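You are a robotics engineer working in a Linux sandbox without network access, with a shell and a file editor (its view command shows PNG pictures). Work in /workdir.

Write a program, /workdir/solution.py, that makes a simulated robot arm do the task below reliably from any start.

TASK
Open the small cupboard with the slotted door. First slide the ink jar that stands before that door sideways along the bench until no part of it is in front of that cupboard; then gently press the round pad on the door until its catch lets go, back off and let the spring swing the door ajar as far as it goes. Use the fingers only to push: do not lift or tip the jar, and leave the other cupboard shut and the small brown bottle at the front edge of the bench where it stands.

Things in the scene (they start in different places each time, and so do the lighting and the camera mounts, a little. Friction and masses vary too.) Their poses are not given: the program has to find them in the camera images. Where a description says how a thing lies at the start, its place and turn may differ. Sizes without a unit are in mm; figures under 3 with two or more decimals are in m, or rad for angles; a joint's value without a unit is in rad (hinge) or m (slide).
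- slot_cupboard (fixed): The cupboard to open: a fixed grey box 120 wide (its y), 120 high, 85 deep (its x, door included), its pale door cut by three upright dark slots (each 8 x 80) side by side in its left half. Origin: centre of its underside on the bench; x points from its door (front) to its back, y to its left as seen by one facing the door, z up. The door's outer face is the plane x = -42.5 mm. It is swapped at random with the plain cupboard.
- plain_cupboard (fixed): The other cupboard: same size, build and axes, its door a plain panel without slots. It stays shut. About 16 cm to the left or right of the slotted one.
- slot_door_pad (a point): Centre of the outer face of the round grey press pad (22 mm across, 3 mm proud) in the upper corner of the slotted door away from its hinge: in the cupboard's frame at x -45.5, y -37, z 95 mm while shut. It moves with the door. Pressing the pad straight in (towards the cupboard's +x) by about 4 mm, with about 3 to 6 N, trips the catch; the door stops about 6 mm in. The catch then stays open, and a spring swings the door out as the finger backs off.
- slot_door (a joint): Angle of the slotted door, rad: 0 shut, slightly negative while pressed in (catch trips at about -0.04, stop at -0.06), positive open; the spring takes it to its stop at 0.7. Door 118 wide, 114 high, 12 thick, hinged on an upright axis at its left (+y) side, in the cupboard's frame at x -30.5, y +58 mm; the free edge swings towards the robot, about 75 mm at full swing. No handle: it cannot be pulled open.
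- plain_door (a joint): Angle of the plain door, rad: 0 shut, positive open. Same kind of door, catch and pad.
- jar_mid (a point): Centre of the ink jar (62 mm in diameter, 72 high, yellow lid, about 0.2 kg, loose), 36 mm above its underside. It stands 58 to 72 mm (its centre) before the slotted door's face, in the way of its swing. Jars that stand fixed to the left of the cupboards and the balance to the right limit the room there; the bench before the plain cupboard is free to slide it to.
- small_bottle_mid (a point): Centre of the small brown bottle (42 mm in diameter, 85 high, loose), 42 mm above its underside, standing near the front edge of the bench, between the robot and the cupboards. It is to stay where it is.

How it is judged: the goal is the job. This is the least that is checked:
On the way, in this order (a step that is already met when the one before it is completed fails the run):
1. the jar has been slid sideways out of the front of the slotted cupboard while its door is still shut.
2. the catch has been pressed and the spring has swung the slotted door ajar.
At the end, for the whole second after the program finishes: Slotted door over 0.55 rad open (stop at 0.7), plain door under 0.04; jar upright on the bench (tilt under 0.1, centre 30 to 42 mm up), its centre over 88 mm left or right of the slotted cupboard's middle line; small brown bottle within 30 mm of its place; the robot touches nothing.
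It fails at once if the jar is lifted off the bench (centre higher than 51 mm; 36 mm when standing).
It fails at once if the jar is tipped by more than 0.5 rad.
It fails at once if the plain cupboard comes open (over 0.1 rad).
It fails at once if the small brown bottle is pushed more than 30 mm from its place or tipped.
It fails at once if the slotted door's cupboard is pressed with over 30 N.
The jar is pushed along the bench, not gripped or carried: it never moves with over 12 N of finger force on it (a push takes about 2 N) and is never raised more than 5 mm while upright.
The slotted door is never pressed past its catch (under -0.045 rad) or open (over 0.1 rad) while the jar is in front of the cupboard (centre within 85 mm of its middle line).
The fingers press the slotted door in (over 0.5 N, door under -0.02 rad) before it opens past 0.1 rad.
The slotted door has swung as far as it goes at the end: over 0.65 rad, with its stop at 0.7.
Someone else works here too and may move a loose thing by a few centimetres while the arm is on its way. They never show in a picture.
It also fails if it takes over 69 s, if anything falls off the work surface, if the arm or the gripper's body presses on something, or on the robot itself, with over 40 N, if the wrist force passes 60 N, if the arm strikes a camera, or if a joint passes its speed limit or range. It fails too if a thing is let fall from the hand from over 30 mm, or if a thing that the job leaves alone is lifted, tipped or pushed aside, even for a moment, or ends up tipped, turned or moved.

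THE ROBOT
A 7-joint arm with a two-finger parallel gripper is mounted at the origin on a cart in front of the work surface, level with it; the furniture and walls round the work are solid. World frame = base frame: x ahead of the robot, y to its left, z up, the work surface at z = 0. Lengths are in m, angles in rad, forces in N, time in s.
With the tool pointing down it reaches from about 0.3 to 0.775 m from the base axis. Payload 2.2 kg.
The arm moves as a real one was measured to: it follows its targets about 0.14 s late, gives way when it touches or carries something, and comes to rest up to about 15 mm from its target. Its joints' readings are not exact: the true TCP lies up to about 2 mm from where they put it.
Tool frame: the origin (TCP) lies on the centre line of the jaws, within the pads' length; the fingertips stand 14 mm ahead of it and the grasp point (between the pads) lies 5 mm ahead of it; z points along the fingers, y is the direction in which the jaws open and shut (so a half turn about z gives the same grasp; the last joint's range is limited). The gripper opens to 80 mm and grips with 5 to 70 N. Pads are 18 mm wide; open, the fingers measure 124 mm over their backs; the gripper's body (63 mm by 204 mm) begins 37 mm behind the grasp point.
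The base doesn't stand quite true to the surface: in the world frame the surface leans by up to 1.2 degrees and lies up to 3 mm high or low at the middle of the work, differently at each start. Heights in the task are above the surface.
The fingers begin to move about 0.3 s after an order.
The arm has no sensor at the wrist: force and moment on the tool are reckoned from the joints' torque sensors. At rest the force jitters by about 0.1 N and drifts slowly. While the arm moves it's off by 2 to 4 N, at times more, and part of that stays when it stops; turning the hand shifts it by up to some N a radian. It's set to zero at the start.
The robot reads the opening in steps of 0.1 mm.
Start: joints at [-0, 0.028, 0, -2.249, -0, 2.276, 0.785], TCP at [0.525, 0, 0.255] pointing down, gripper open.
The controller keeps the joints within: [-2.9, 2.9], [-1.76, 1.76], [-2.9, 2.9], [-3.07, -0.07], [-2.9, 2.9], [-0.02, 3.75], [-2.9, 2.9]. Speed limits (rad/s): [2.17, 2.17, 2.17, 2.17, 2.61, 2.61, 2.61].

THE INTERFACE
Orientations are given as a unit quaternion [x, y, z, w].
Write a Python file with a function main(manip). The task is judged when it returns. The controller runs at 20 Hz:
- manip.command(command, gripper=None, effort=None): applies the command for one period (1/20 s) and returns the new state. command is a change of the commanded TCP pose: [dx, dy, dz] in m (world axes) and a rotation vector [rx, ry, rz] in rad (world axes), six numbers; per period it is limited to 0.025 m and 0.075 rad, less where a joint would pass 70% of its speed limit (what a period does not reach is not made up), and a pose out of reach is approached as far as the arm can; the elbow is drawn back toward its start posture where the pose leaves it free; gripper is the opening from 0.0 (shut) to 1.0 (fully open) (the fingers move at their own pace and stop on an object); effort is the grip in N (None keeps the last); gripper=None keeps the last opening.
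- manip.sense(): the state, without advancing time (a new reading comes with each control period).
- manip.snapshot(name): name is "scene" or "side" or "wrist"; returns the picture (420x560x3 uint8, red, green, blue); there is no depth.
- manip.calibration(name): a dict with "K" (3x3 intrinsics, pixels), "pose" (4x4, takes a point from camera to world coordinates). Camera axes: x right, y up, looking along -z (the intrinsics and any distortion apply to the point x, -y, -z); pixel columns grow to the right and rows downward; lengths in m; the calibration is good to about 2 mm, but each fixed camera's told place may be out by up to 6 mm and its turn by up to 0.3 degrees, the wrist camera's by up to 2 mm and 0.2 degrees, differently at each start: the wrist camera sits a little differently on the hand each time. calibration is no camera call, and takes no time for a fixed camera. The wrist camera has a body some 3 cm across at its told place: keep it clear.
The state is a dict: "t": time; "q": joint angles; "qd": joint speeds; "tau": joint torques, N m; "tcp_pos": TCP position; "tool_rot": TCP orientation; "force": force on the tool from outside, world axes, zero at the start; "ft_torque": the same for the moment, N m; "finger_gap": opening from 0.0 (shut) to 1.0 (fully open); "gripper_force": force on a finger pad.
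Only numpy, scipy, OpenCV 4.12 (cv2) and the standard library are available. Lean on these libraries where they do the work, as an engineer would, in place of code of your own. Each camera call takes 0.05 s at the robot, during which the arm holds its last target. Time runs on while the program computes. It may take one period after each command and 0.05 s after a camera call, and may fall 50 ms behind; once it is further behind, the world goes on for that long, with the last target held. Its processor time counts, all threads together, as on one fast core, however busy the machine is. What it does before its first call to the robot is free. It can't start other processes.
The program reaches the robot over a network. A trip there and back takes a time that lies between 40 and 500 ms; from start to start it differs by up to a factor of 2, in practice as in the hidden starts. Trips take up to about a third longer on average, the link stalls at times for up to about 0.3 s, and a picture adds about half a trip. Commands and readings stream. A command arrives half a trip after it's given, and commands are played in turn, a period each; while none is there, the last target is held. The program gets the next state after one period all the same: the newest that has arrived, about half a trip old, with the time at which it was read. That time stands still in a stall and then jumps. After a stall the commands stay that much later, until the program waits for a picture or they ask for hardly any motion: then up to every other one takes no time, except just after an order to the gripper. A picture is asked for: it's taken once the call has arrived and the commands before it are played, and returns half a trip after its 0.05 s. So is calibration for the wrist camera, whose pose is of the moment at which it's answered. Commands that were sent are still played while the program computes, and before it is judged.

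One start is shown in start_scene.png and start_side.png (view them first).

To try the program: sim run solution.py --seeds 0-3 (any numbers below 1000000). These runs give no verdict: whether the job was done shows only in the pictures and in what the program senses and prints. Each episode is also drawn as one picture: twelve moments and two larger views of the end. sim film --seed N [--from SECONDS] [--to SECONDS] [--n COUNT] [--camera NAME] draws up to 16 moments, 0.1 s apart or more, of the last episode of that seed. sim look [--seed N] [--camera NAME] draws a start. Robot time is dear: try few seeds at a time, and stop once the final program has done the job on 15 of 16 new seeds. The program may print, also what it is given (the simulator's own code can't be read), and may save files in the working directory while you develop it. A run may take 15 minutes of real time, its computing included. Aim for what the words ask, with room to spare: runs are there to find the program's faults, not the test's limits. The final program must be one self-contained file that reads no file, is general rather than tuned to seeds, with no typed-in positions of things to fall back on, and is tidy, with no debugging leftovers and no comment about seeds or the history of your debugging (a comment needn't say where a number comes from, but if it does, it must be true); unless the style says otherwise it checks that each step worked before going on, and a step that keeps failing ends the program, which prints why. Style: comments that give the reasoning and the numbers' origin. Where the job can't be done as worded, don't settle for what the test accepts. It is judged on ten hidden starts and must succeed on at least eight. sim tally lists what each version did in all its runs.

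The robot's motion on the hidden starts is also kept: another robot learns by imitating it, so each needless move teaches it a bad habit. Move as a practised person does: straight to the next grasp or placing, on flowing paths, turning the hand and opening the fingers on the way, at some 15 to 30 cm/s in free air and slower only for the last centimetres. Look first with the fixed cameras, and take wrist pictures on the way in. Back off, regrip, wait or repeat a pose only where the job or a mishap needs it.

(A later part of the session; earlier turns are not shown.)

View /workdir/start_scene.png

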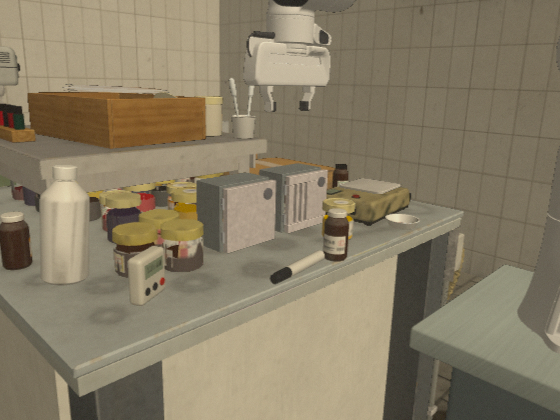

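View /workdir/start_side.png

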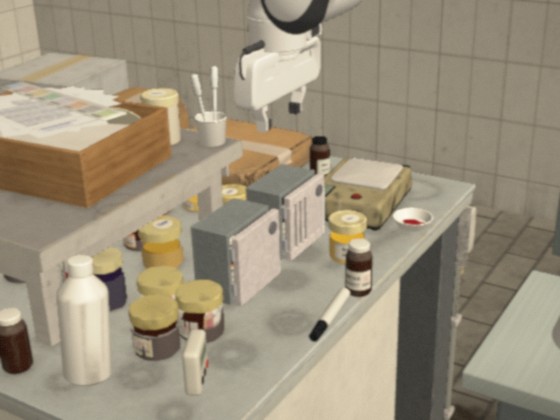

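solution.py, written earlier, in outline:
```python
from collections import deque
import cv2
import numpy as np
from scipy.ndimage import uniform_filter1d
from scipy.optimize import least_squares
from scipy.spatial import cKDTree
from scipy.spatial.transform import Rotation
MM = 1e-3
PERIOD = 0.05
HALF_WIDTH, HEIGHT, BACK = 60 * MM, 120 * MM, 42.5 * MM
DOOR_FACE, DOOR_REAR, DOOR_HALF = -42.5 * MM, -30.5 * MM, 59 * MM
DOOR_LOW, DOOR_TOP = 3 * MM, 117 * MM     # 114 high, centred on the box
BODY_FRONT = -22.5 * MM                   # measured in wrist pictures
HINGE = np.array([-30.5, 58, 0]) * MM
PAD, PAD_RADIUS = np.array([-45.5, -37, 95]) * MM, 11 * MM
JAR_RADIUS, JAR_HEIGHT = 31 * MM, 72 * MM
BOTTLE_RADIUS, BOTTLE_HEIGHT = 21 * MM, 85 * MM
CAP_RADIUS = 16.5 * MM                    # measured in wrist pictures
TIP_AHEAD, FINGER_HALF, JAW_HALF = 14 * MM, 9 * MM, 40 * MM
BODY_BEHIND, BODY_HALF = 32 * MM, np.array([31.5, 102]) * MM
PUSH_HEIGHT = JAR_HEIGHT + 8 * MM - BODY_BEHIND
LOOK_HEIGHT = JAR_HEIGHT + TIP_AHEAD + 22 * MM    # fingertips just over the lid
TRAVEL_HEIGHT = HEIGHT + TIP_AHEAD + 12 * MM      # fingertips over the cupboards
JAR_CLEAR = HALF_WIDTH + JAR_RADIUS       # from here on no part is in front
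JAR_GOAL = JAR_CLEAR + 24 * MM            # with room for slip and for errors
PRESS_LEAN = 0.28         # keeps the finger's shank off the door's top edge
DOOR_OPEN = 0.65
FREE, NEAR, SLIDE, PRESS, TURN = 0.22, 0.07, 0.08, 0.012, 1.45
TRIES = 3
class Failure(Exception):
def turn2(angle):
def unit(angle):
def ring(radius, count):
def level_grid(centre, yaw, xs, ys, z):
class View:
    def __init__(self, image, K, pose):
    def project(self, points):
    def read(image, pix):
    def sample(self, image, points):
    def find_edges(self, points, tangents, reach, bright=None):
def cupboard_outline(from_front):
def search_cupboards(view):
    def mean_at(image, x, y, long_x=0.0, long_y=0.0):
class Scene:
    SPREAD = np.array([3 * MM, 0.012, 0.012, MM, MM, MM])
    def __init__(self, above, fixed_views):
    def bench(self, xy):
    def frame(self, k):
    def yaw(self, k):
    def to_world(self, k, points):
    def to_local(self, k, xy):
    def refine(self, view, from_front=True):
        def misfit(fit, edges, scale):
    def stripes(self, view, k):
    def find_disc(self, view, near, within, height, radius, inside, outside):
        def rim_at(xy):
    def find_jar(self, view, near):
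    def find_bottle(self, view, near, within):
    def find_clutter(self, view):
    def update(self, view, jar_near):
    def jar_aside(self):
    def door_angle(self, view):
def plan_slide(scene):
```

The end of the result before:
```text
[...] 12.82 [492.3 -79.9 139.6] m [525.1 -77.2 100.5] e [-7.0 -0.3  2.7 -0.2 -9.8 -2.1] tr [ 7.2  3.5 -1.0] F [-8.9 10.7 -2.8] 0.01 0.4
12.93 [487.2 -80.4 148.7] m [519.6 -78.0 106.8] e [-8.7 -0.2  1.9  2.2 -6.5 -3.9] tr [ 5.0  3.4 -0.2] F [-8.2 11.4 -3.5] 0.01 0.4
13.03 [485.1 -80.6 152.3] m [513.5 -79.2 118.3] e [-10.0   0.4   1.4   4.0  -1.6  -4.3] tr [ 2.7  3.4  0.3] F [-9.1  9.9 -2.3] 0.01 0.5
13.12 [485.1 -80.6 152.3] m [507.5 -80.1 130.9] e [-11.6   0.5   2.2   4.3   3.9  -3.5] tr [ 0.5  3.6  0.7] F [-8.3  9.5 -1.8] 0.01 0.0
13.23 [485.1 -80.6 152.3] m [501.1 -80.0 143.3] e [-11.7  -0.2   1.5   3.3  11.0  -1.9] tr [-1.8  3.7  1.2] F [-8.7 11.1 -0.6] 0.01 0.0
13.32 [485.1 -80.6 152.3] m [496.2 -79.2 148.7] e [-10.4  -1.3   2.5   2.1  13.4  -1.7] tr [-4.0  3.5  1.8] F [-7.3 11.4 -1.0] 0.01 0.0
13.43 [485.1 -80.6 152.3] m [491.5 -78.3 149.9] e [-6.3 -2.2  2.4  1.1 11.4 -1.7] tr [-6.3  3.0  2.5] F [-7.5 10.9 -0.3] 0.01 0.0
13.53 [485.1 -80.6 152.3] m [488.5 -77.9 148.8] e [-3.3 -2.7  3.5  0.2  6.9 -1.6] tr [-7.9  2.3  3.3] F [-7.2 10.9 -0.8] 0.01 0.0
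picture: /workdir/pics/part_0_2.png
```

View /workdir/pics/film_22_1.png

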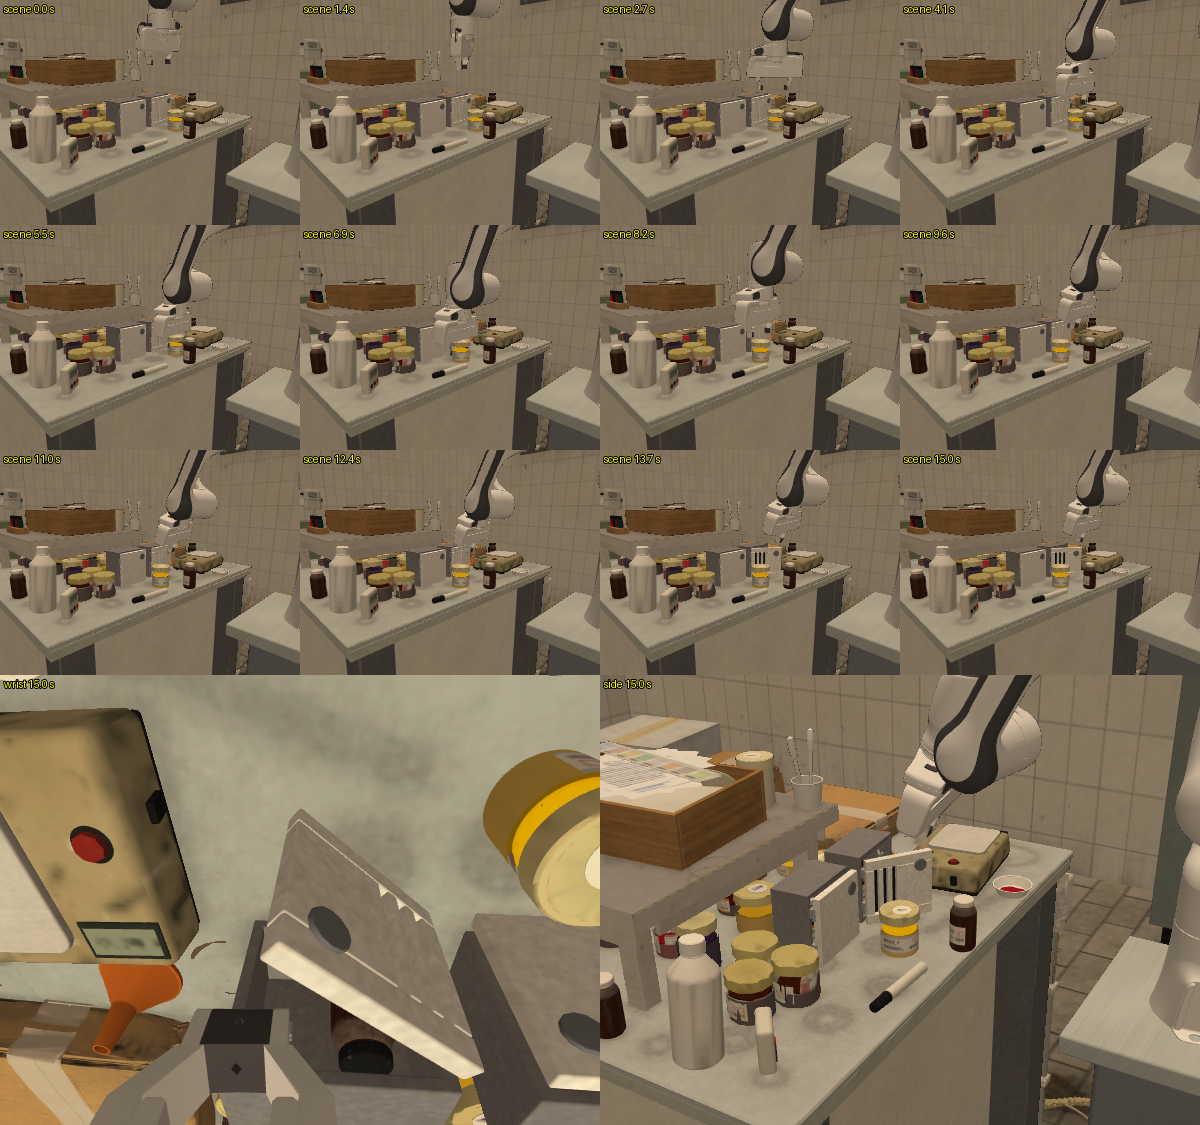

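```bash
cd /workdir; cat > idn.py <<'E'
import pickle,glob,numpy as np
from solution import *
np.set_printoptions(precision=1,suppress=True,linewidth=200)
DH=[(0,.333,0),(0,0,-1),(0,.316,1),(.0825,0,1),(-.0825,.384,-1),(0,0,1),(.088,0,1)]
def jac(q,tcp):
    R=np.eye(3);p=np.zeros(3);cols=[]
    for (a,d,al),t in zip(DH,q):
        p=p+a*R[:,0];R=R@Rotation.from_euler('XZ',[al*np.pi/2,t]).as_matrix();p=p+d*R[:,2]
        cols.append(np.r_[np.cross(R[:,2],tcp-p),R[:,2]])
    return np.array(cols).T,p,R
for f in sorted(glob.glob('logs/*')):
    L=pickle.load(open(f,'rb'));S=L['steps'];s=S[0][3];J,p,R=jac(s['q'],s['tcp_pos']);print(f,(s['tcp_pos']-p)@R*1e3)
    # joint-space command vs measurement, planar joints
    Q=np.array([x[3]['q'] for x in S]);C=[]
    for pose,tr,e,s in S:
        J=jac(s['q'],s['tcp_pos'])[0];d=np.r_[pose[:3]+tr[:3]-s['tcp_pos'],(Rotation.from_rotvec(tr[3:])*hand_rotation(pose)*Rotation.from_quat(s['tool_rot']).inv()).as_rotvec()]
        C.append(s['q']+np.linalg.pinv(J)@d)
    C=np.array(C);V=np.array([x[3]['qd'] for x in S]);n=L['pics'][1][3]+8
    for j in range(7):
        m=abs(V[:,j])>.01;m[:n]=0
        A=np.c_[np.sign(V[m,j]),V[m,j],np.ones(m.sum()),np.gradient(V[:,j])[m]*20];x,*_=np.linalg.lstsq(A,(C-Q)[m,j],rcond=None)
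        print(j+1,x*1e3,'rms',(np.std(A@x-(C-Q)[m,j])*1e3).round(1),m.sum())
    if '090415' in f:
      for i in range(n,len(S),4): print(i,(C-Q-.2*V)[i]*1e3,V[i]*100)
E
python3 idn.py
```

View /workdir/pics/part_0_2.png

```text
logs/090415.pkl [ -0.   -0.  205.6]
1 [ 20.2 153.5   7.2  16.4] rms 5.2 76
2 [ 39.4 155.8 -16.8  31.1] rms 8.4 99
3 [ 17.6 -18.5  -2.8  15.1] rms 7.1 65
4 [ 20.2 237.2  -0.3  33.4] rms 9.2 125
5 [ 26.6 -94.6   1.9  10.3] rms 8.3 58
6 [ 17.  181.9   4.1  19.7] rms 6.9 109
7 [ 29.1 161.3   3.9  23.2] rms 5.6 78
65 [  0.5  45.9 -11.7  22.6 -24.4  26.   -5.5] [ 0.1 10.7 -0.1  1.8 -1.3  9.7 -0.1]
69 [  2.6  30.2 -10.8  23.5 -24.9  13.6  -2.4] [ 0.  21.7 -2.1  3.6 -1.8 16.5 -0.1]
73 [  7.3  25.4 -11.5  21.1 -25.6  13.6   0.5] [-0.1 22.9 -2.6  6.4 -1.5 15.1 -0. ]
77 [ 12.2  10.5 -13.6  14.8 -25.3   6.    3.3] [ 0.  21.1 -1.7  6.9 -1.1 13.6  0. ]
81 [ 21.4  -3.4 -16.7   4.9 -26.4   4.7  11. ] [-0.1 10.5 -0.1  4.7 -0.2  5.4 -0. ]
85 [ 24.    7.6 -16.7   2.8 -28.   15.2  28.7] [ 5.8 -0.  -1.  -0.  -0.1  1.5  0. ]
89 [ 28.1   6.2 -17.9  -7.4 -25.3  23.3  53.5] [11.  -0.  -2.   0.1  0.   1.2  1.1]
93 [ 28.7   1.7 -17.9 -18.7 -20.8  28.8  42.4] [16.3  0.6 -2.5 -0.5 -0.1  1.9 17.2]
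97 [ 21.8  -0.8 -17.7 -17.  -17.8  25.1  30.8] [19.5 -0.  -1.6 -4.7 -0.   4.2 22.9]
101 [ 21.   -4.6 -17.  -14.  -15.6  20.2  28.1] [18.  -0.  -0.5 -5.   0.   4.  20.8]
105 [ 21.9  -8.7 -15.4 -15.  -14.1  17.9  29.5] [16.7 -0.1  0.  -2.2  0.   1.5 17.8]
109 [ 20.1 -12.5 -13.  -16.8 -12.7  15.9  29.6] [16.8 -0.1  0.   0.1  0.  -0.1 16.5]
113 [ 11.2 -16.1 -11.4 -13.6 -10.1  10.3  21. ] [16.5  0.   0.1 -0.  -0.   0.1 15.6]
117 [ -1.7 -21.4 -10.8 -12.3  -5.6   4.4   8.6] [ 8.4  0.1  0.   0.1 -0.   0.2  6.7]
121 [ -5.6 -62.6  -2.3 -21.3   1.  -28.9   0.9] [-0.1 -1.1 -2.   0.   0.   0.   0. ]
125 [ -4.9 -95.5   6.8 -38.6  10.1 -60.8  -6.2] [ -2.5 -21.8  -0.2  -0.    0.  -18.5  -0. ]
129 [-13.3 -27.6  13.  -42.3  20.4  11.1 -18.8] [ -0.  -44.1  -0.1   0.    0.  -44.3   0. ]
133 [-14.7   0.5  14.3 -27.8  31.6  16.4 -33.6] [  0.  -25.1  -0.   -7.6   0.8 -17.2  -0. ]
137 [-15.4 -26.1  15.8 -15.8  27.2  -9.1 -28.8] [-0.  -1.4 -0.  -7.9  6.2 -0.  -7.1]
141 [-13.5 -24.7  14.7 -12.2  25.8  -8.2 -25. ] [ 0.  -0.   0.  -3.1  5.1  0.1 -6.7]
145 [-16.6 -21.5   9.1 -14.2  30.7   5.2 -38.5] [ 0.  0.  0. -0.  0. -0. -0.]
149 [-26.9 -20.9 -10.3 -30.9  17.1  46.7 -49.4] [ -9.5   0.   -0.   -0.1   4.6  11.8 -15.4]
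153 [ -3.8 -13.4  -4.9 -28.6   3.9  26.8 -11.9] [-25.4  -0.   -7.4  -6.3   6.1  35.6 -36.7]
157 [  0.7   4.3   0.7 -14.5   5.2  28.8  -7. ] [-26.    0.   -7.7 -10.1   4.1  39.1 -35.5]
161 [-1.8 17.8 -3.1 -1.3  1.9 26.3 -9.1] [-26.6   5.9  -2.   -7.6   6.2  43.  -34.6]
165 [ 0.4 18.2  6.5 10.1  6.1  6.  -1.6] [-29.   14.9  -0.    0.    3.4  43.3 -32.9]
169 [ 11.   27.2  20.1  46.4   9.7 -19.8  11.3] [-16.3  15.    0.    6.1  -0.1  19.5 -14.4]
173 [-4.9 14.1 10.5 14.7  6.6 -4.  -3. ] [-0.  15.   3.8 22.1  0.   0.1 -0. ]
177 [-4.7  0.6  5.   3.5  3.7 -8.7 -2.1] [ 0.1  8.5  2.1 11.7  0.   0.  -0. ]
181 [ -1.4  11.5   3.9  22.9   2.3 -21.4   0.9] [-0.   0.4  0.   2.2  0.  -0.1  0. ]
185 [  2.3  15.9  -0.3  23.7   1.3 -17.    4.5] [ 0.   0.  -0.   4.9  0.  -6.4 -0. ]
189 [  6.6  17.4  -4.7  21.6   0.1 -12.1   8.6] [ 0.   1.5  0.   5.9  0.  -6.6 -0. ]
193 [ 11.5  16.   -8.9  21.3  -1.1 -12.7  13.5] [-0.   3.3 -0.   5.2 -0.  -3.3 -0. ]
197 [ 17.1  13.5 -13.2  21.3  -2.1 -14.9  19. ] [-0.   3.8 -0.   4.4 -0.  -1.1 -0. ]
201 [ 22.8  22.  -17.5  29.7  -3.4 -11.   24.4] [ 0.   0.  -0.1  0.9 -0.  -1.9  0.2]
205 [ 27.4  23.2 -21.4  30.8  -5.9  -9.3  24.1] [ 0.2  0.5  0.   1.1  0.  -0.4  2.1]
209 [ 31.9  23.6 -24.8  31.4  -9.4  -9.1  25.6] [ 0.2  1.2 -0.   1.9  0.   0.1  1.9]
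213 [ 32.3  22.5 -24.7  30.3 -12.3  -9.   26.8] [ 1.6  1.8 -1.3  2.7  0.   0.   1.2]
217 [ 32.6  20.5 -24.8  27.4 -13.6  -8.9  27.1] [ 1.7  1.6 -1.3  2.4  0.   0.   0.3]
221 [ 31.4   9.5 -24.6   6.9 -13.7   1.8  23.3] [ 0.8 -0.  -0.9 -0.1 -0.2  0.   0. ]
225 [ 28.8 -34.3 -26.8 -39.9 -11.1   9.   18.6] [ 0.  -0.  -0.1 -1.7 -1.8  0.  -0. ]
229 [  27.5 -114.   -28.5  -76.4   -9.3  -20.9   17.6] [  0.4  -8.4  -2.  -11.3  -3.9  -0.3  -0. ]
233 [ 23.6 -73.4 -20.  -56.5  -5.2 -16.4  19. ] [  0.7 -44.   -5.6 -27.1  -6.5 -12.1   0.8]
237 [ 18.    4.8 -15.9 -16.8 -20.4   6.7  27.2] [ -0.  -44.3  -2.  -25.   -0.2 -12.9   0. ]
241 [ 12.4 -18.7 -16.3 -11.1 -25.5 -16.9  29.3] [ -0.1 -12.1  -0.  -13.1   0.1  -1.1  -0. ]
logs/116681.pkl [ -0.   -0.  205.6]
1 [ 17.6 144.9  -8.7   5.8] rms 7.5 89
2 [ 36.  186.  -16.9  34.1] rms 16.1 121
3 [ 12.3 252.    1.9  13.2] rms 8.3 83
4 [ 23.7 273.2  -1.8  38.9] rms 14.4 132
5 [20.4 26.3 -1.9  3.4] rms 4.5 56
6 [ 19.1 176.5   1.3  19.3] rms 12.0 118
7 [ 18.4 173.2  -2.8  13.5] rms 6.5 63
```

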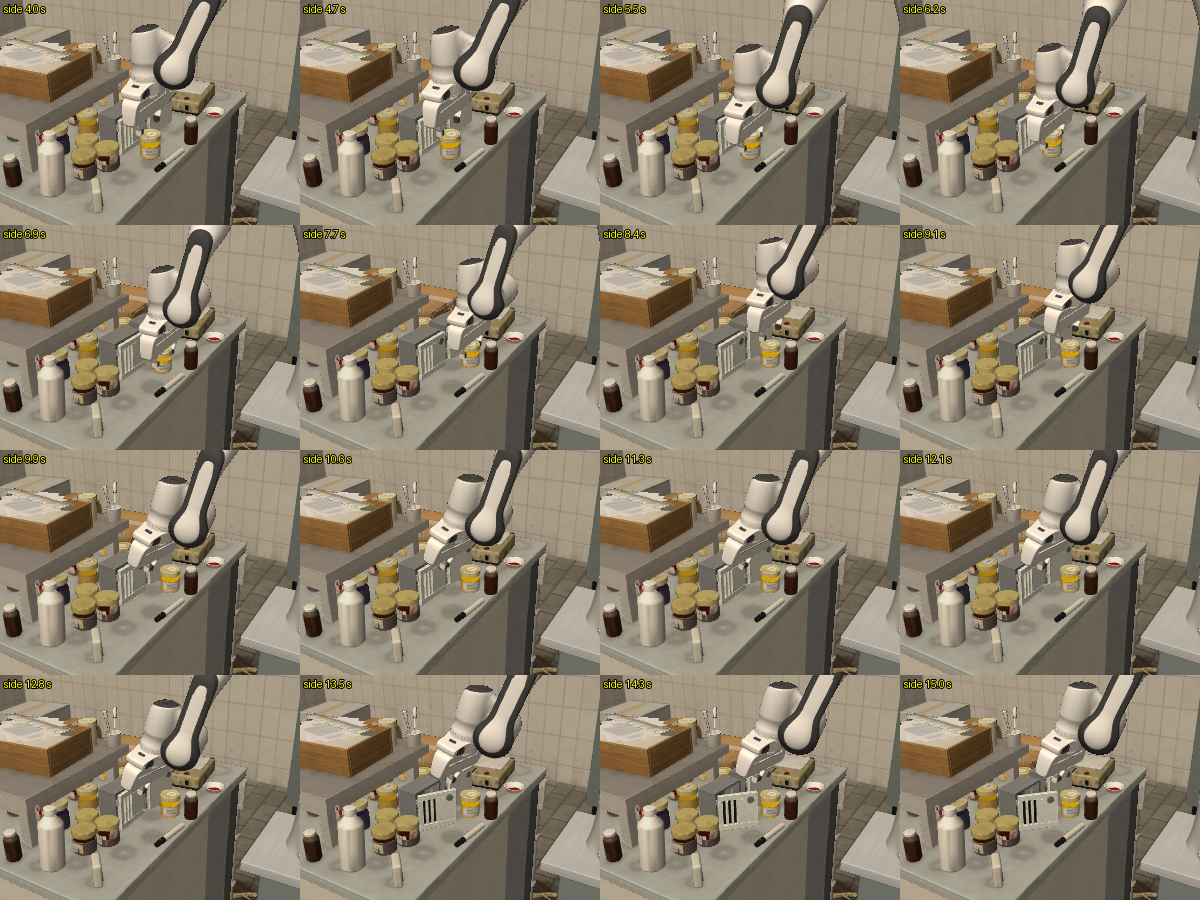

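```bash
cd /workdir; cat > idn2.py <<'E'
exec(open('idn.py').read().split('for f in')[0])
from scipy.ndimage import shift
def runs():
    for f in sorted(glob.glob('logs/*')):
        L=pickle.load(open(f,'rb'));yield [(p[:3]+tr[:3],Rotation.from_rotvec(tr[3:])*hand_rotation(p),s) for p,tr,e,s in L['steps']]
    for f in sorted(glob.glob('data/e_*'))[:2]:
        L=pickle.load(open(f,'rb'));yield [(p,Rotation.from_euler('xz',[np.pi,y]),s) for p,y,s in L['log']]
for S in runs():
    q=S[0][2]['q'].copy();q0=q.copy();C=[]
    for p,Rr,s in S:
        for _ in range(3):
            _,o,R=jac(q,np.zeros(3));tcp=o+.2056*R[:,2];J=jac(q,tcp)[0];Rt=Rotation.from_matrix(R)*Rotation.from_euler('z',-np.pi/4)
            Ji=np.linalg.pinv(J);q=q+Ji@np.r_[p-tcp,(Rr*Rt.inv()).as_rotvec()]+.03*(np.eye(7)-Ji@J)@(q0-q)
        C.append(q)
    C=np.array(C);Q=np.array([x[2]['q'] for x in S]);V=np.array([x[2]['qd'] for x in S])
    for j in (0,1,3,5,6):
        best=[]
        for d in np.arange(0,5,.25):
            D=np.interp(np.arange(len(C))-d,np.arange(len(C)),C[:,j])-Q[:,j];m=abs(V[:,j])>.008
            A=np.c_[np.sign(V[m,j]),V[m,j],np.ones(m.sum())];x=least_squares(lambda x:A@x-D[m],[0,0,0],loss='soft_l1',f_scale=.001).x
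            best.append((np.mean(abs(A@x-D[m]))*1e3,d,x*1e3))
        b=min(best,key=lambda b:b[0]);print(j+1,'%.1f d=%.2f'%b[:2],b[2],end=' | ')
    print()
E
python3 idn2.py
```

```text
1 141.0 d=0.00 [-477.1 2365.1 -442.8] | 2 30.5 d=2.00 [  9.3 155.3  49.7] | 4 14.4 d=2.75 [ 45.  118.   40.5] | 6 30.1 d=4.75 [ 55.5 -36.7 -60. ] | 7 75.0 d=4.75 [133.2 158.9 369. ] | 
1 163.9 d=0.00 [  58.6  450.3 -556.2] | 2 29.3 d=0.00 [ 34.9 196.8  44.2] | 4 17.9 d=1.75 [ 35.4 361.3  55.7] | 6 34.9 d=4.75 [ 16.3  25.  -51.6] | 7 111.6 d=0.00 [-161.8  649.4  396.4] | 
1 22.0 d=4.75 [ 89.4 100.5 -86.2] | 2 0.6 d=4.00 [ 19.7 107.4 -18.1] | 4 5.7 d=0.00 [-36.5 327.5 -58.8] | 6 1.5 d=4.50 [-20.   43.4  33.9] | 7 5.5 d=2.50 [ 14.2 127.5  11.4] | 
1 23.7 d=4.75 [ 89.8  96.2 -83.5] | 2 1.0 d=3.25 [ 19.9 122.3 -19.1] | 4 6.4 d=2.25 [1934.9  382.5 1919.9] | 6 4.0 d=4.75 [ 146.4   79.9 -131.2] | 7 16.4 d=4.75 [-26.7 141.1   8.2] |
```

```bash
cd /workdir; python3 - <<'E'
s=open('idn2.py').read()
s=s.replace("        for _ in range(3):","        q=s['q'].copy()\n        for _ in range(4):")
s=s.replace("Ji=np.linalg.pinv(J);","J[:,2]=0;Ji=np.linalg.pinv(J);").replace("+.03*(np.eye(7)-Ji@J)@(q0-q)","")
s=s.replace("for j in (0,1,3,5,6):","for j in (0,1,3,4,5,6):").replace("np.arange(0,5,.25)","[2.,3.]")
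s+='''
    if len(S)>230:
      D=np.stack([np.interp(np.arange(len(C))-2.5,np.arange(len(C)),C[:,j])-Q[:,j]-.1*V[:,j] for j in range(7)],1)
      for i in range(0,len(S),5): print(i,D[i]*1e3,V[i]*100)
'''
open('idn2.py','w').write(s)
E
python3 idn2.py
```

```text
1 5.7 d=3.00 [-1.2 69.1 -3.5] | 2 8.2 d=3.00 [ 14.8 148.2 -10.7] | 4 6.1 d=3.00 [16.5 74.6  4.9] | 5 12.1 d=2.00 [39.6 -0.1 -5. ] | 6 4.6 d=3.00 [16.7 66.9  2.1] | 7 9.0 d=3.00 [39.4 72.5 12.8] | 
0 [ -0.4  -0.7   0.   -2.8  -0.1   3.5 -14.8] [-0.   0.  -0.  -0.1  0.   0.1  0. ]
5 [-2.5 -0.9  0.  -8.7  0.1 15.6 -0.9] [ -0.    0.1  -0.   -3.9  -0.1   0.1 -69.2]
10 [-5.3 -2.4  0.  -9.9  0.1 18.5 -1.2] [  -3.1    1.4   -0.   -16.2   -0.    18.3 -137.2]
15 [ -3.7  -4.   -0.  -10.3   0.   17.6 -11.4] [  -5.     1.8    0.   -16.4   -0.    20.6 -143.9]
20 [ -3.9  -2.4   0.  -12.4   0.4  20.9 -36.4] [  -3.9    1.1    0.   -14.9   -0.1   17.7 -148.6]
25 [ -2.8  -0.3  -0.  -10.1   0.5  19.8 -23.8] [  -3.4    2.1    0.   -13.9    0.    16.2 -151.5]
30 [ -1.4   1.2   0.1  -8.9   0.7  19.6 -23. ] [  -3.6    4.2   -0.1  -12.6    0.    16.4 -148.6]
35 [  1.7   1.8  -1.2  -8.8   0.9  19.7 -22.6] [  -4.8    6.1    1.   -11.5   -0.    17.2 -148.8]
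40 [ 10.7   1.9 -10.6  -8.6   0.5  19.7 -23.3] [  -8.2    7.     5.   -11.1   -0.    17.9 -148.5]
45 [ 15.9  19.2 -15.3  -1.2  -4.4  25.  -21.9] [  -9.6   15.3    7.2  -10.5   -0.    28.4 -146.6]
50 [ 13.5   6.7 -14.1   4.5 -14.1  11.7 -13.2] [ -6.2  30.2   5.2  -0.2  -4.2  26.3 -68.8]
55 [ -2.8   1.6   0.   10.1 -18.6   4.6  -6.7] [ 0.   0.8 -0.1 -0.  -4.2  0.5 -6.1]
60 [ -4.7   6.1  -0.    9.7 -22.3   4.2  -3.8] [-0.   0.   0.   0.5 -0.3 -0.2 -2.2]
65 [-10.7  31.8   0.   21.7 -29.   14.6  -2.2] [ 0.1 10.7 -0.1  1.8 -1.3  9.7 -0.1]
70 [-14.3  24.3   4.7  21.9 -36.7   9.    6.1] [-0.  22.8 -2.3  4.5 -1.7 16.4  0. ]
75 [-13.1  22.7   5.1  20.9 -43.7   9.3  13.9] [-0.  22.3 -2.2  7.  -1.4 14.8 -0. ]
80 [ -7.7  10.5   1.8  14.3 -47.4   6.7  19.6] [ 0.1 14.  -0.5  5.5 -0.4  7.7  0. ]
85 [ -4.4   8.8   1.7   8.2 -51.2  10.4  34.6] [ 5.8 -0.  -1.  -0.  -0.1  1.5  0. ]
90 [ -8.4   7.6   4.4  -1.9 -57.6  19.   57.7] [12.2 -0.  -2.  -0.   0.   0.8  6.5]
95 [ -8.6   4.2   5.2 -11.4 -57.9  23.4  58.6] [18.6  0.  -2.1 -2.9 -0.   3.2 21.3]
100 [ -8.   -0.1   2.2 -12.2 -51.   21.3  52. ] [18.6  0.1 -0.8 -5.4 -0.   4.2 21.5]
105 [ -3.2  -5.2  -0.  -14.3 -43.   19.   47.9] [16.7 -0.1  0.  -2.2  0.   1.5 17.8]
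110 [ -0.9 -10.5  -0.  -15.7 -35.9  15.8  43.7] [16.8 -0.   0.1  0.   0.   0.  16.3]
115 [ -0.8 -15.   -0.  -12.7 -28.7   9.6  38.3] [14.5 -0.   0.   0.1 -0.   0.1 13. ]
120 [ -4.9 -23.1   1.1 -12.2 -20.3   2.6  27.4] [-0.   0.  -0.9 -0.   0.3 -0.   0. ]
125 [ -6.1 -57.2   2.9 -23.8   2.  -32.7  -0.2] [ -2.5 -21.8  -0.2  -0.    0.  -18.5  -0. ]
130 [ -0.  -39.2   0.  -34.   21.4  -7.5 -16.7] [  0.1 -42.7  -0.   -0.1   0.  -42.1  -0.1]
135 [  0.2 -20.9  -0.  -21.9  30.5  -5.5 -30.2] [  0.1 -10.7   0.   -9.9   4.3  -3.7  -3.9]
140 [  1.4 -28.4  -0.1 -17.7  31.8 -10.  -30.2] [-0.  -0.   0.1 -4.4  5.8  0.  -7.5]
145 [  2.6 -23.3  -0.1 -13.9  34.2  -8.2 -31.3] [ 0.  0.  0. -0.  0. -0. -0.]
150 [-10.1 -19.8  -0.  -20.7  24.5   9.9 -30.7] [-15.5   0.   -0.   -0.7   6.1  20.7 -22.7]
155 [-15.1  -9.6  19.1 -17.3  15.7  11.9 -12.8] [-26.7  -0.1  -8.9  -8.7   4.6  38.1 -37.3]
160 [ -5.2   7.1  10.5  -6.2  18.8  14.8 -15.3] [-25.8   3.6  -3.6  -8.9   5.7  42.2 -34.6]
165 [ 10.5  11.9   0.    0.1  47.7  12.9 -38.4] [-29.   14.9  -0.    0.    3.4  43.3 -32.9]
170 [ 22.2  21.4  -0.   24.4  68.6   7.7 -54. ] [-9.2 14.9  0.  11.7  0.1  9.  -7.3]
175 [ 21.   16.6  -8.7  18.2  52.5  -4.4 -39.4] [-0.  12.8  3.8 19.1 -0.  -0.1  0. ]
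180 [  7.6   9.   -0.7  15.3  24.5 -10.2 -18.1] [ 0.   1.5  0.   2.9  0.  -0.1 -0. ]
185 [  3.2  13.6   0.   21.    7.3 -14.8  -2. ] [ 0.   0.  -0.   4.9  0.  -6.4 -0. ]
190 [  0.9  15.3   0.   21.   -5.3 -13.5  11.4] [ 0.   2.  -0.   5.7  0.1 -5.7  0. ]
195 [ -0.3  14.4  -0.   21.  -17.1 -14.4  25.1] [ 0.   3.7  0.   4.7  0.  -2.   0.1]
200 [ -0.6  18.7  -0.1  25.8 -29.5 -12.7  40.3] [-0.1  0.   0.1  1.2  0.1 -2.1 -0.1]
205 [ -1.   22.   -0.   30.  -42.3 -11.1  51.4] [ 0.2  0.5  0.   1.1  0.  -0.4  2.1]
210 [ -1.9  22.2   0.3  30.1 -56.2  -9.5  62. ] [ 0.4  1.4 -0.3  2.2  0.  -0.   1.7]
215 [ -5.3  21.7   3.1  29.8 -67.9  -9.4  70. ] [ 1.8  1.9 -1.5  2.8  0.   0.1  0.7]
220 [ -3.6  21.3   2.3  29.5 -70.8  -8.8  71. ] [ 1.   0.1 -0.9  0.   0.   0.2  0. ]
225 [ -5.9  -1.5   0.5  -8.5 -73.4   8.8  69.9] [ 0.  -0.  -0.1 -1.7 -1.8  0.  -0. ]
230 [-14.4 -70.2   5.2 -46.7 -69.8 -12.7  64.7] [  1.  -15.5  -3.  -16.4  -4.3  -0.1  -0. ]
235 [-14.7 -59.   11.1 -42.9 -47.8 -18.   48.4] [  0.1 -51.7  -4.5 -28.1  -4.2 -17.    0.3]
240 [ -4.4 -20.9   0.7 -19.5 -35.3  -9.2  37.7] [ -0.  -20.4  -0.2 -17.1   0.1  -3.2   0.1]
1 13.0 d=3.00 [ -0.8 109.8  11.6] | 2 10.3 d=3.00 [ 24.7 103.3 -13.1] | 4 10.0 d=3.00 [22.7 77.8  1.8] | 5 41.4 d=2.00 [ 110.7 -613.2  -28.6] | 6 5.7 d=3.00 [19.4 61.9 -1.5] | 7 17.4 d=2.00 [ 17.  111.6   3.3] | 
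0 [  1.4  -1.1   0.   -3.4  -0.1   3.8 -13.2] [ 0.  -0.  -0.   0.1  0.1  0.   0. ]
5 [ 11.1  -3.8  -4.4 -11.5  -0.   16.7   4.2] [  0.1  -0.    3.1  -4.6   0.    0.1 -63.2]
10 [ 23.5 -11.2 -19.3 -15.8  -0.5  18.1   3.2] [   7.2    0.1    8.7  -19.2    0.    19.5 -117.8]
15 [ 19.  -17.8 -16.2 -19.3  -2.5  16.6  -8.4] [   8.9    0.     7.3  -19.6   -0.    21.7 -123.1]
20 [ 16.8 -23.8 -13.8 -21.7  -5.   14.1   3.9] [   9.    -0.     6.1  -18.1    0.1   19.5 -133. ]
25 [ 16.6 -25.4 -13.3 -22.6  -8.1  13.7   3. ] [  10.4   -0.     5.7  -16.9   -0.    17.4 -133.2]
30 [ 15.9 -19.1 -12.9 -18.8 -13.3  14.5   3.9] [  11.2   -0.1    5.7  -15.6   -0.    16.4 -131.9]
35 [ 15.9  -1.3 -13.7  -8.7 -22.2  17.5   7.6] [  10.9    0.3    6.3  -14.5   -0.    16.1 -128.5]
40 [ 18.   10.5 -16.2  -1.  -21.7  18.1   6. ] [   9.3   10.3    7.1   -8.2   -6.9   18.  -119.3]
45 [  7.3  25.8  -8.    8.5 -19.   17.7   0.8] [   0.7   33.4    2.6   -2.2  -16.6   35.3 -115.3]
50 [ -1.7  -1.    0.1  15.8 -27.2  -2.8  -4.4] [  0.   24.2  -0.1   2.   -0.6  15.2 -30. ]
55 [ -0.6   5.1   0.1   9.7 -23.2   1.1  -3. ] [-0.  -0.2 -0.1  4.6 -0.   0.2 -8.6]
60 [ -1.7  -1.7   1.2   5.2 -23.3  -1.4  -1.6] [ 0.7 -0.  -0.9  1.6  0.   0.1 -6.8]
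65 [ -9.7  -9.    8.9   0.4 -22.2  -4.1  -2. ] [ 0.3 -0.  -0.3  0.  -0.   0.1 -0.2]
70 [-11.8   9.4  10.7  -1.2 -27.1  15.5   4.2] [ 4.9  1.6 -5.4 -0.  -0.   0.2 -0. ]
75 [-16.6  15.6  13.6   0.3 -41.   20.5  19.1] [ 5.5 18.3 -6.1 -0.1 -0.  17.5  0. ]
80 [-17.1  12.7  13.3   6.3 -53.7  13.1  33.4] [ 5.6 21.1 -6.2  0.1 -0.  20.7  0.1]
85 [-19.9  14.6  14.7  18.1 -67.9   4.5  49.4] [ 6.3 15.6 -6.4  0.9 -0.  14.7  0. ]
90 [-15.   13.    9.9  14.2 -61.3   7.2  46.5] [ 3.3  2.9 -4.2  4.7  0.1 -0.   0. ]
95 [-18.8  19.5  12.1  14.  -56.3  13.3  30.3] [-0.1  0.8 -5.8 -0.1 -0.   1.1  0.1]
100 [-30.2  11.9  14.5  -0.3 -37.1  19.1   2.2] [-4.4  4.1 -5.5  0.2 -0.1  4.4 -9.9]
105 [ -6.    2.1   0.4 -12.5  -0.6  22.7 -19. ] [-19.4   1.   -0.1  -5.4  -0.    5.5 -20.8]
110 [  3.6 -11.7   0.  -18.9  26.4  17.5 -32.4] [-18.8  -0.   -0.   -7.8  -0.    6.5 -18.2]
115 [  6.3 -29.7  -0.  -30.8  46.5  11.3 -45.7] [-17.3  -1.7  -0.   -4.7   4.9   3.  -18. ]
120 [ 10.2 -40.2  -0.1 -34.1  51.8   9.4 -47.2] [-18.6  -5.9   0.1  -6.9   6.8   0.1 -19.7]
125 [ 12.3 -39.   -0.3 -32.4  51.8   6.9 -45.5] [-15.9  -8.3   0.1  -6.1   4.   -0.  -15.8]
130 [ 15.2 -35.7  -2.4 -28.7  50.2   3.1 -40.6] [ 0.  -4.6  2.  -2.1 -0.2  0.  -0.1]
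135 [ 23.6 -62.9 -10.8 -36.4  36.8 -22.4 -17.4] [  0.  -23.2   4.1   0.1   1.6 -24.8  -0. ]
140 [ 12.9 -45.   -0.3 -39.1  25.5  -5.1  -3.1] [  1.1 -45.3   0.   -3.5   1.5 -41.4  -0. ]
145 [ 11.  -20.9  -0.1 -19.5  21.1  -7.    7.1] [  1.2 -11.6   0.  -10.    1.   -2.6   0. ]
150 [ 11.9 -17.5   0.  -13.9  20.6  -2.3   8.9] [ 0.6 -0.1 -0.   0.1  0.1 -0.   2.5]
155 [ 23.6   3.7  -7.  -12.2  13.9  11.4  11.5] [ 20.9   1.5   4.6 -11.4   0.   62.4  36.4]
160 [ -7.4  13.5  -2.3  -0.5 -38.7   8.   30.7] [ 34.7  17.    0.1 -10.7  -0.   78.5  43.7]
165 [ -75.    23.1   20.2   28.8 -223.1    2.   170.8] [ 14.6  18.1 -10.5   4.6  -2.   24.2   5.7]
170 [ -65.2   22.5   19.4   26.1 -234.9    9.7  178. ] [ 0.1  8.9 -5.6 11.5 -2.7  0.1 -0. ]
175 [ -32.1   14.5    6.2   17.3 -153.6    9.3  109.7] [ 0.   0.3 -2.1  2.8 -1.8 -0.   0. ]
180 [-13.2  17.3   0.1  23.  -84.5  -2.9  46.9] [ 0.3 -0.  -0.1  4.  -0.7 -0.1 -0.1]
185 [ -5.4  19.2  -0.1  25.8 -49.  -17.7  14. ] [ 0.1  1.5  0.1  4.5  0.1 -0.1 -2.3]
190 [ -1.7  20.5   0.   28.4 -24.4 -20.9  -4.9] [-0.   3.  -0.   5.6  0.  -7.2 -3.4]
195 [ -1.3  29.8   0.   35.3  -7.2 -15.8 -16.7] [ 0.  -0.  -0.   3.6  0.  -8.3 -2.2]
200 [ -1.5  32.2   0.   35.7   8.3  -8.4 -27.5] [-0.   2.7 -0.   3.5  0.  -3.  -0.3]
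205 [ -0.3  29.   -0.1  29.6  27.    0.2 -39.1] [-0.3  2.8  0.1  2.5 -0.  -0.2  0.1]
210 [  2.   29.1   0.   25.7  50.1  10.2 -54.5] [-0.6  0.7 -0.   1.3 -0.   0.1 -0. ]
215 [  6.3  28.2  -1.5  22.7  77.9  19.9 -74.2] [-1.2  0.1  1.   0.   0.  -0.   0. ]
220 [ 13.   25.6  -5.3  18.8 100.9  25.  -90.1] [-2.8  0.6  2.5  0.   0.   1.9 -0. ]
225 [ 14.   17.7  -4.2   4.8 107.5  34.  -91.6] [-2.   0.4  1.7  0.   0.   1.5 -0. ]
230 [ 20.1 -26.3  -0.6 -35.9 112.2  20.8 -87.9] [-0.1  0.1 -0.1 -8.   2.2 13.5  0. ]
235 [  21.8 -132.6   -7.3  -74.    59.5  -47.2  -39.4] [ -0.1 -19.6   4.1 -18.    5.1  -0.1  -0. ]
240 [ 19.1 -84.9 -13.6 -50.7  24.5 -33.7 -15.8] [  0.  -58.3   5.9 -25.7   5.8 -30.9   0.1]
245 [  9.5 -34.7  -1.2 -23.6  18.7 -20.2  -7.4] [ -0.  -26.1   0.2 -14.2  -0.  -13.8  -0.1]
250 [ 14.2 -40.   -1.  -23.5  18.7 -21.6  -2.7] [-0.  -5.5  0.6 -3.4 -0.  -7.5 -0. ]
1 4.3 d=3.00 [  0.4 270.8   1.6] | 2 1.7 d=3.00 [ 20.1 139.6 -17.8] | 4 6.2 d=2.00 [2396.1  258.6 2376.5] | 5 nan d=2.00 [0. 0. 0.] | 6 1.8 d=3.00 [-256.7  116.2  270.6] | 7 4.2 d=2.00 [ 15.8 143.9   2.2] | 
1 4.4 d=3.00 [  3.3 206.2   2.7] | 2 1.3 d=3.00 [ 19.6 131.9 -19.3] | 4 6.4 d=2.00 [-143.3  391.3 -158.7] | 5 nan d=2.00 [0. 0. 0.] | 6 4.4 d=3.00 [ 422.9  150.2 -407. ] | 7 16.6 d=3.00 [-15.3 208.4  -0.3] | 
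numpy/_core/fromnumeric.py:3860: RuntimeWarning: Mean of empty slice.
  return _methods._mean(a, axis=axis, dtype=dtype,
numpy/_core/_methods.py:144: RuntimeWarning: invalid value encountered in scalar divide
  ret = ret.dtype.type(ret / rcount)
```

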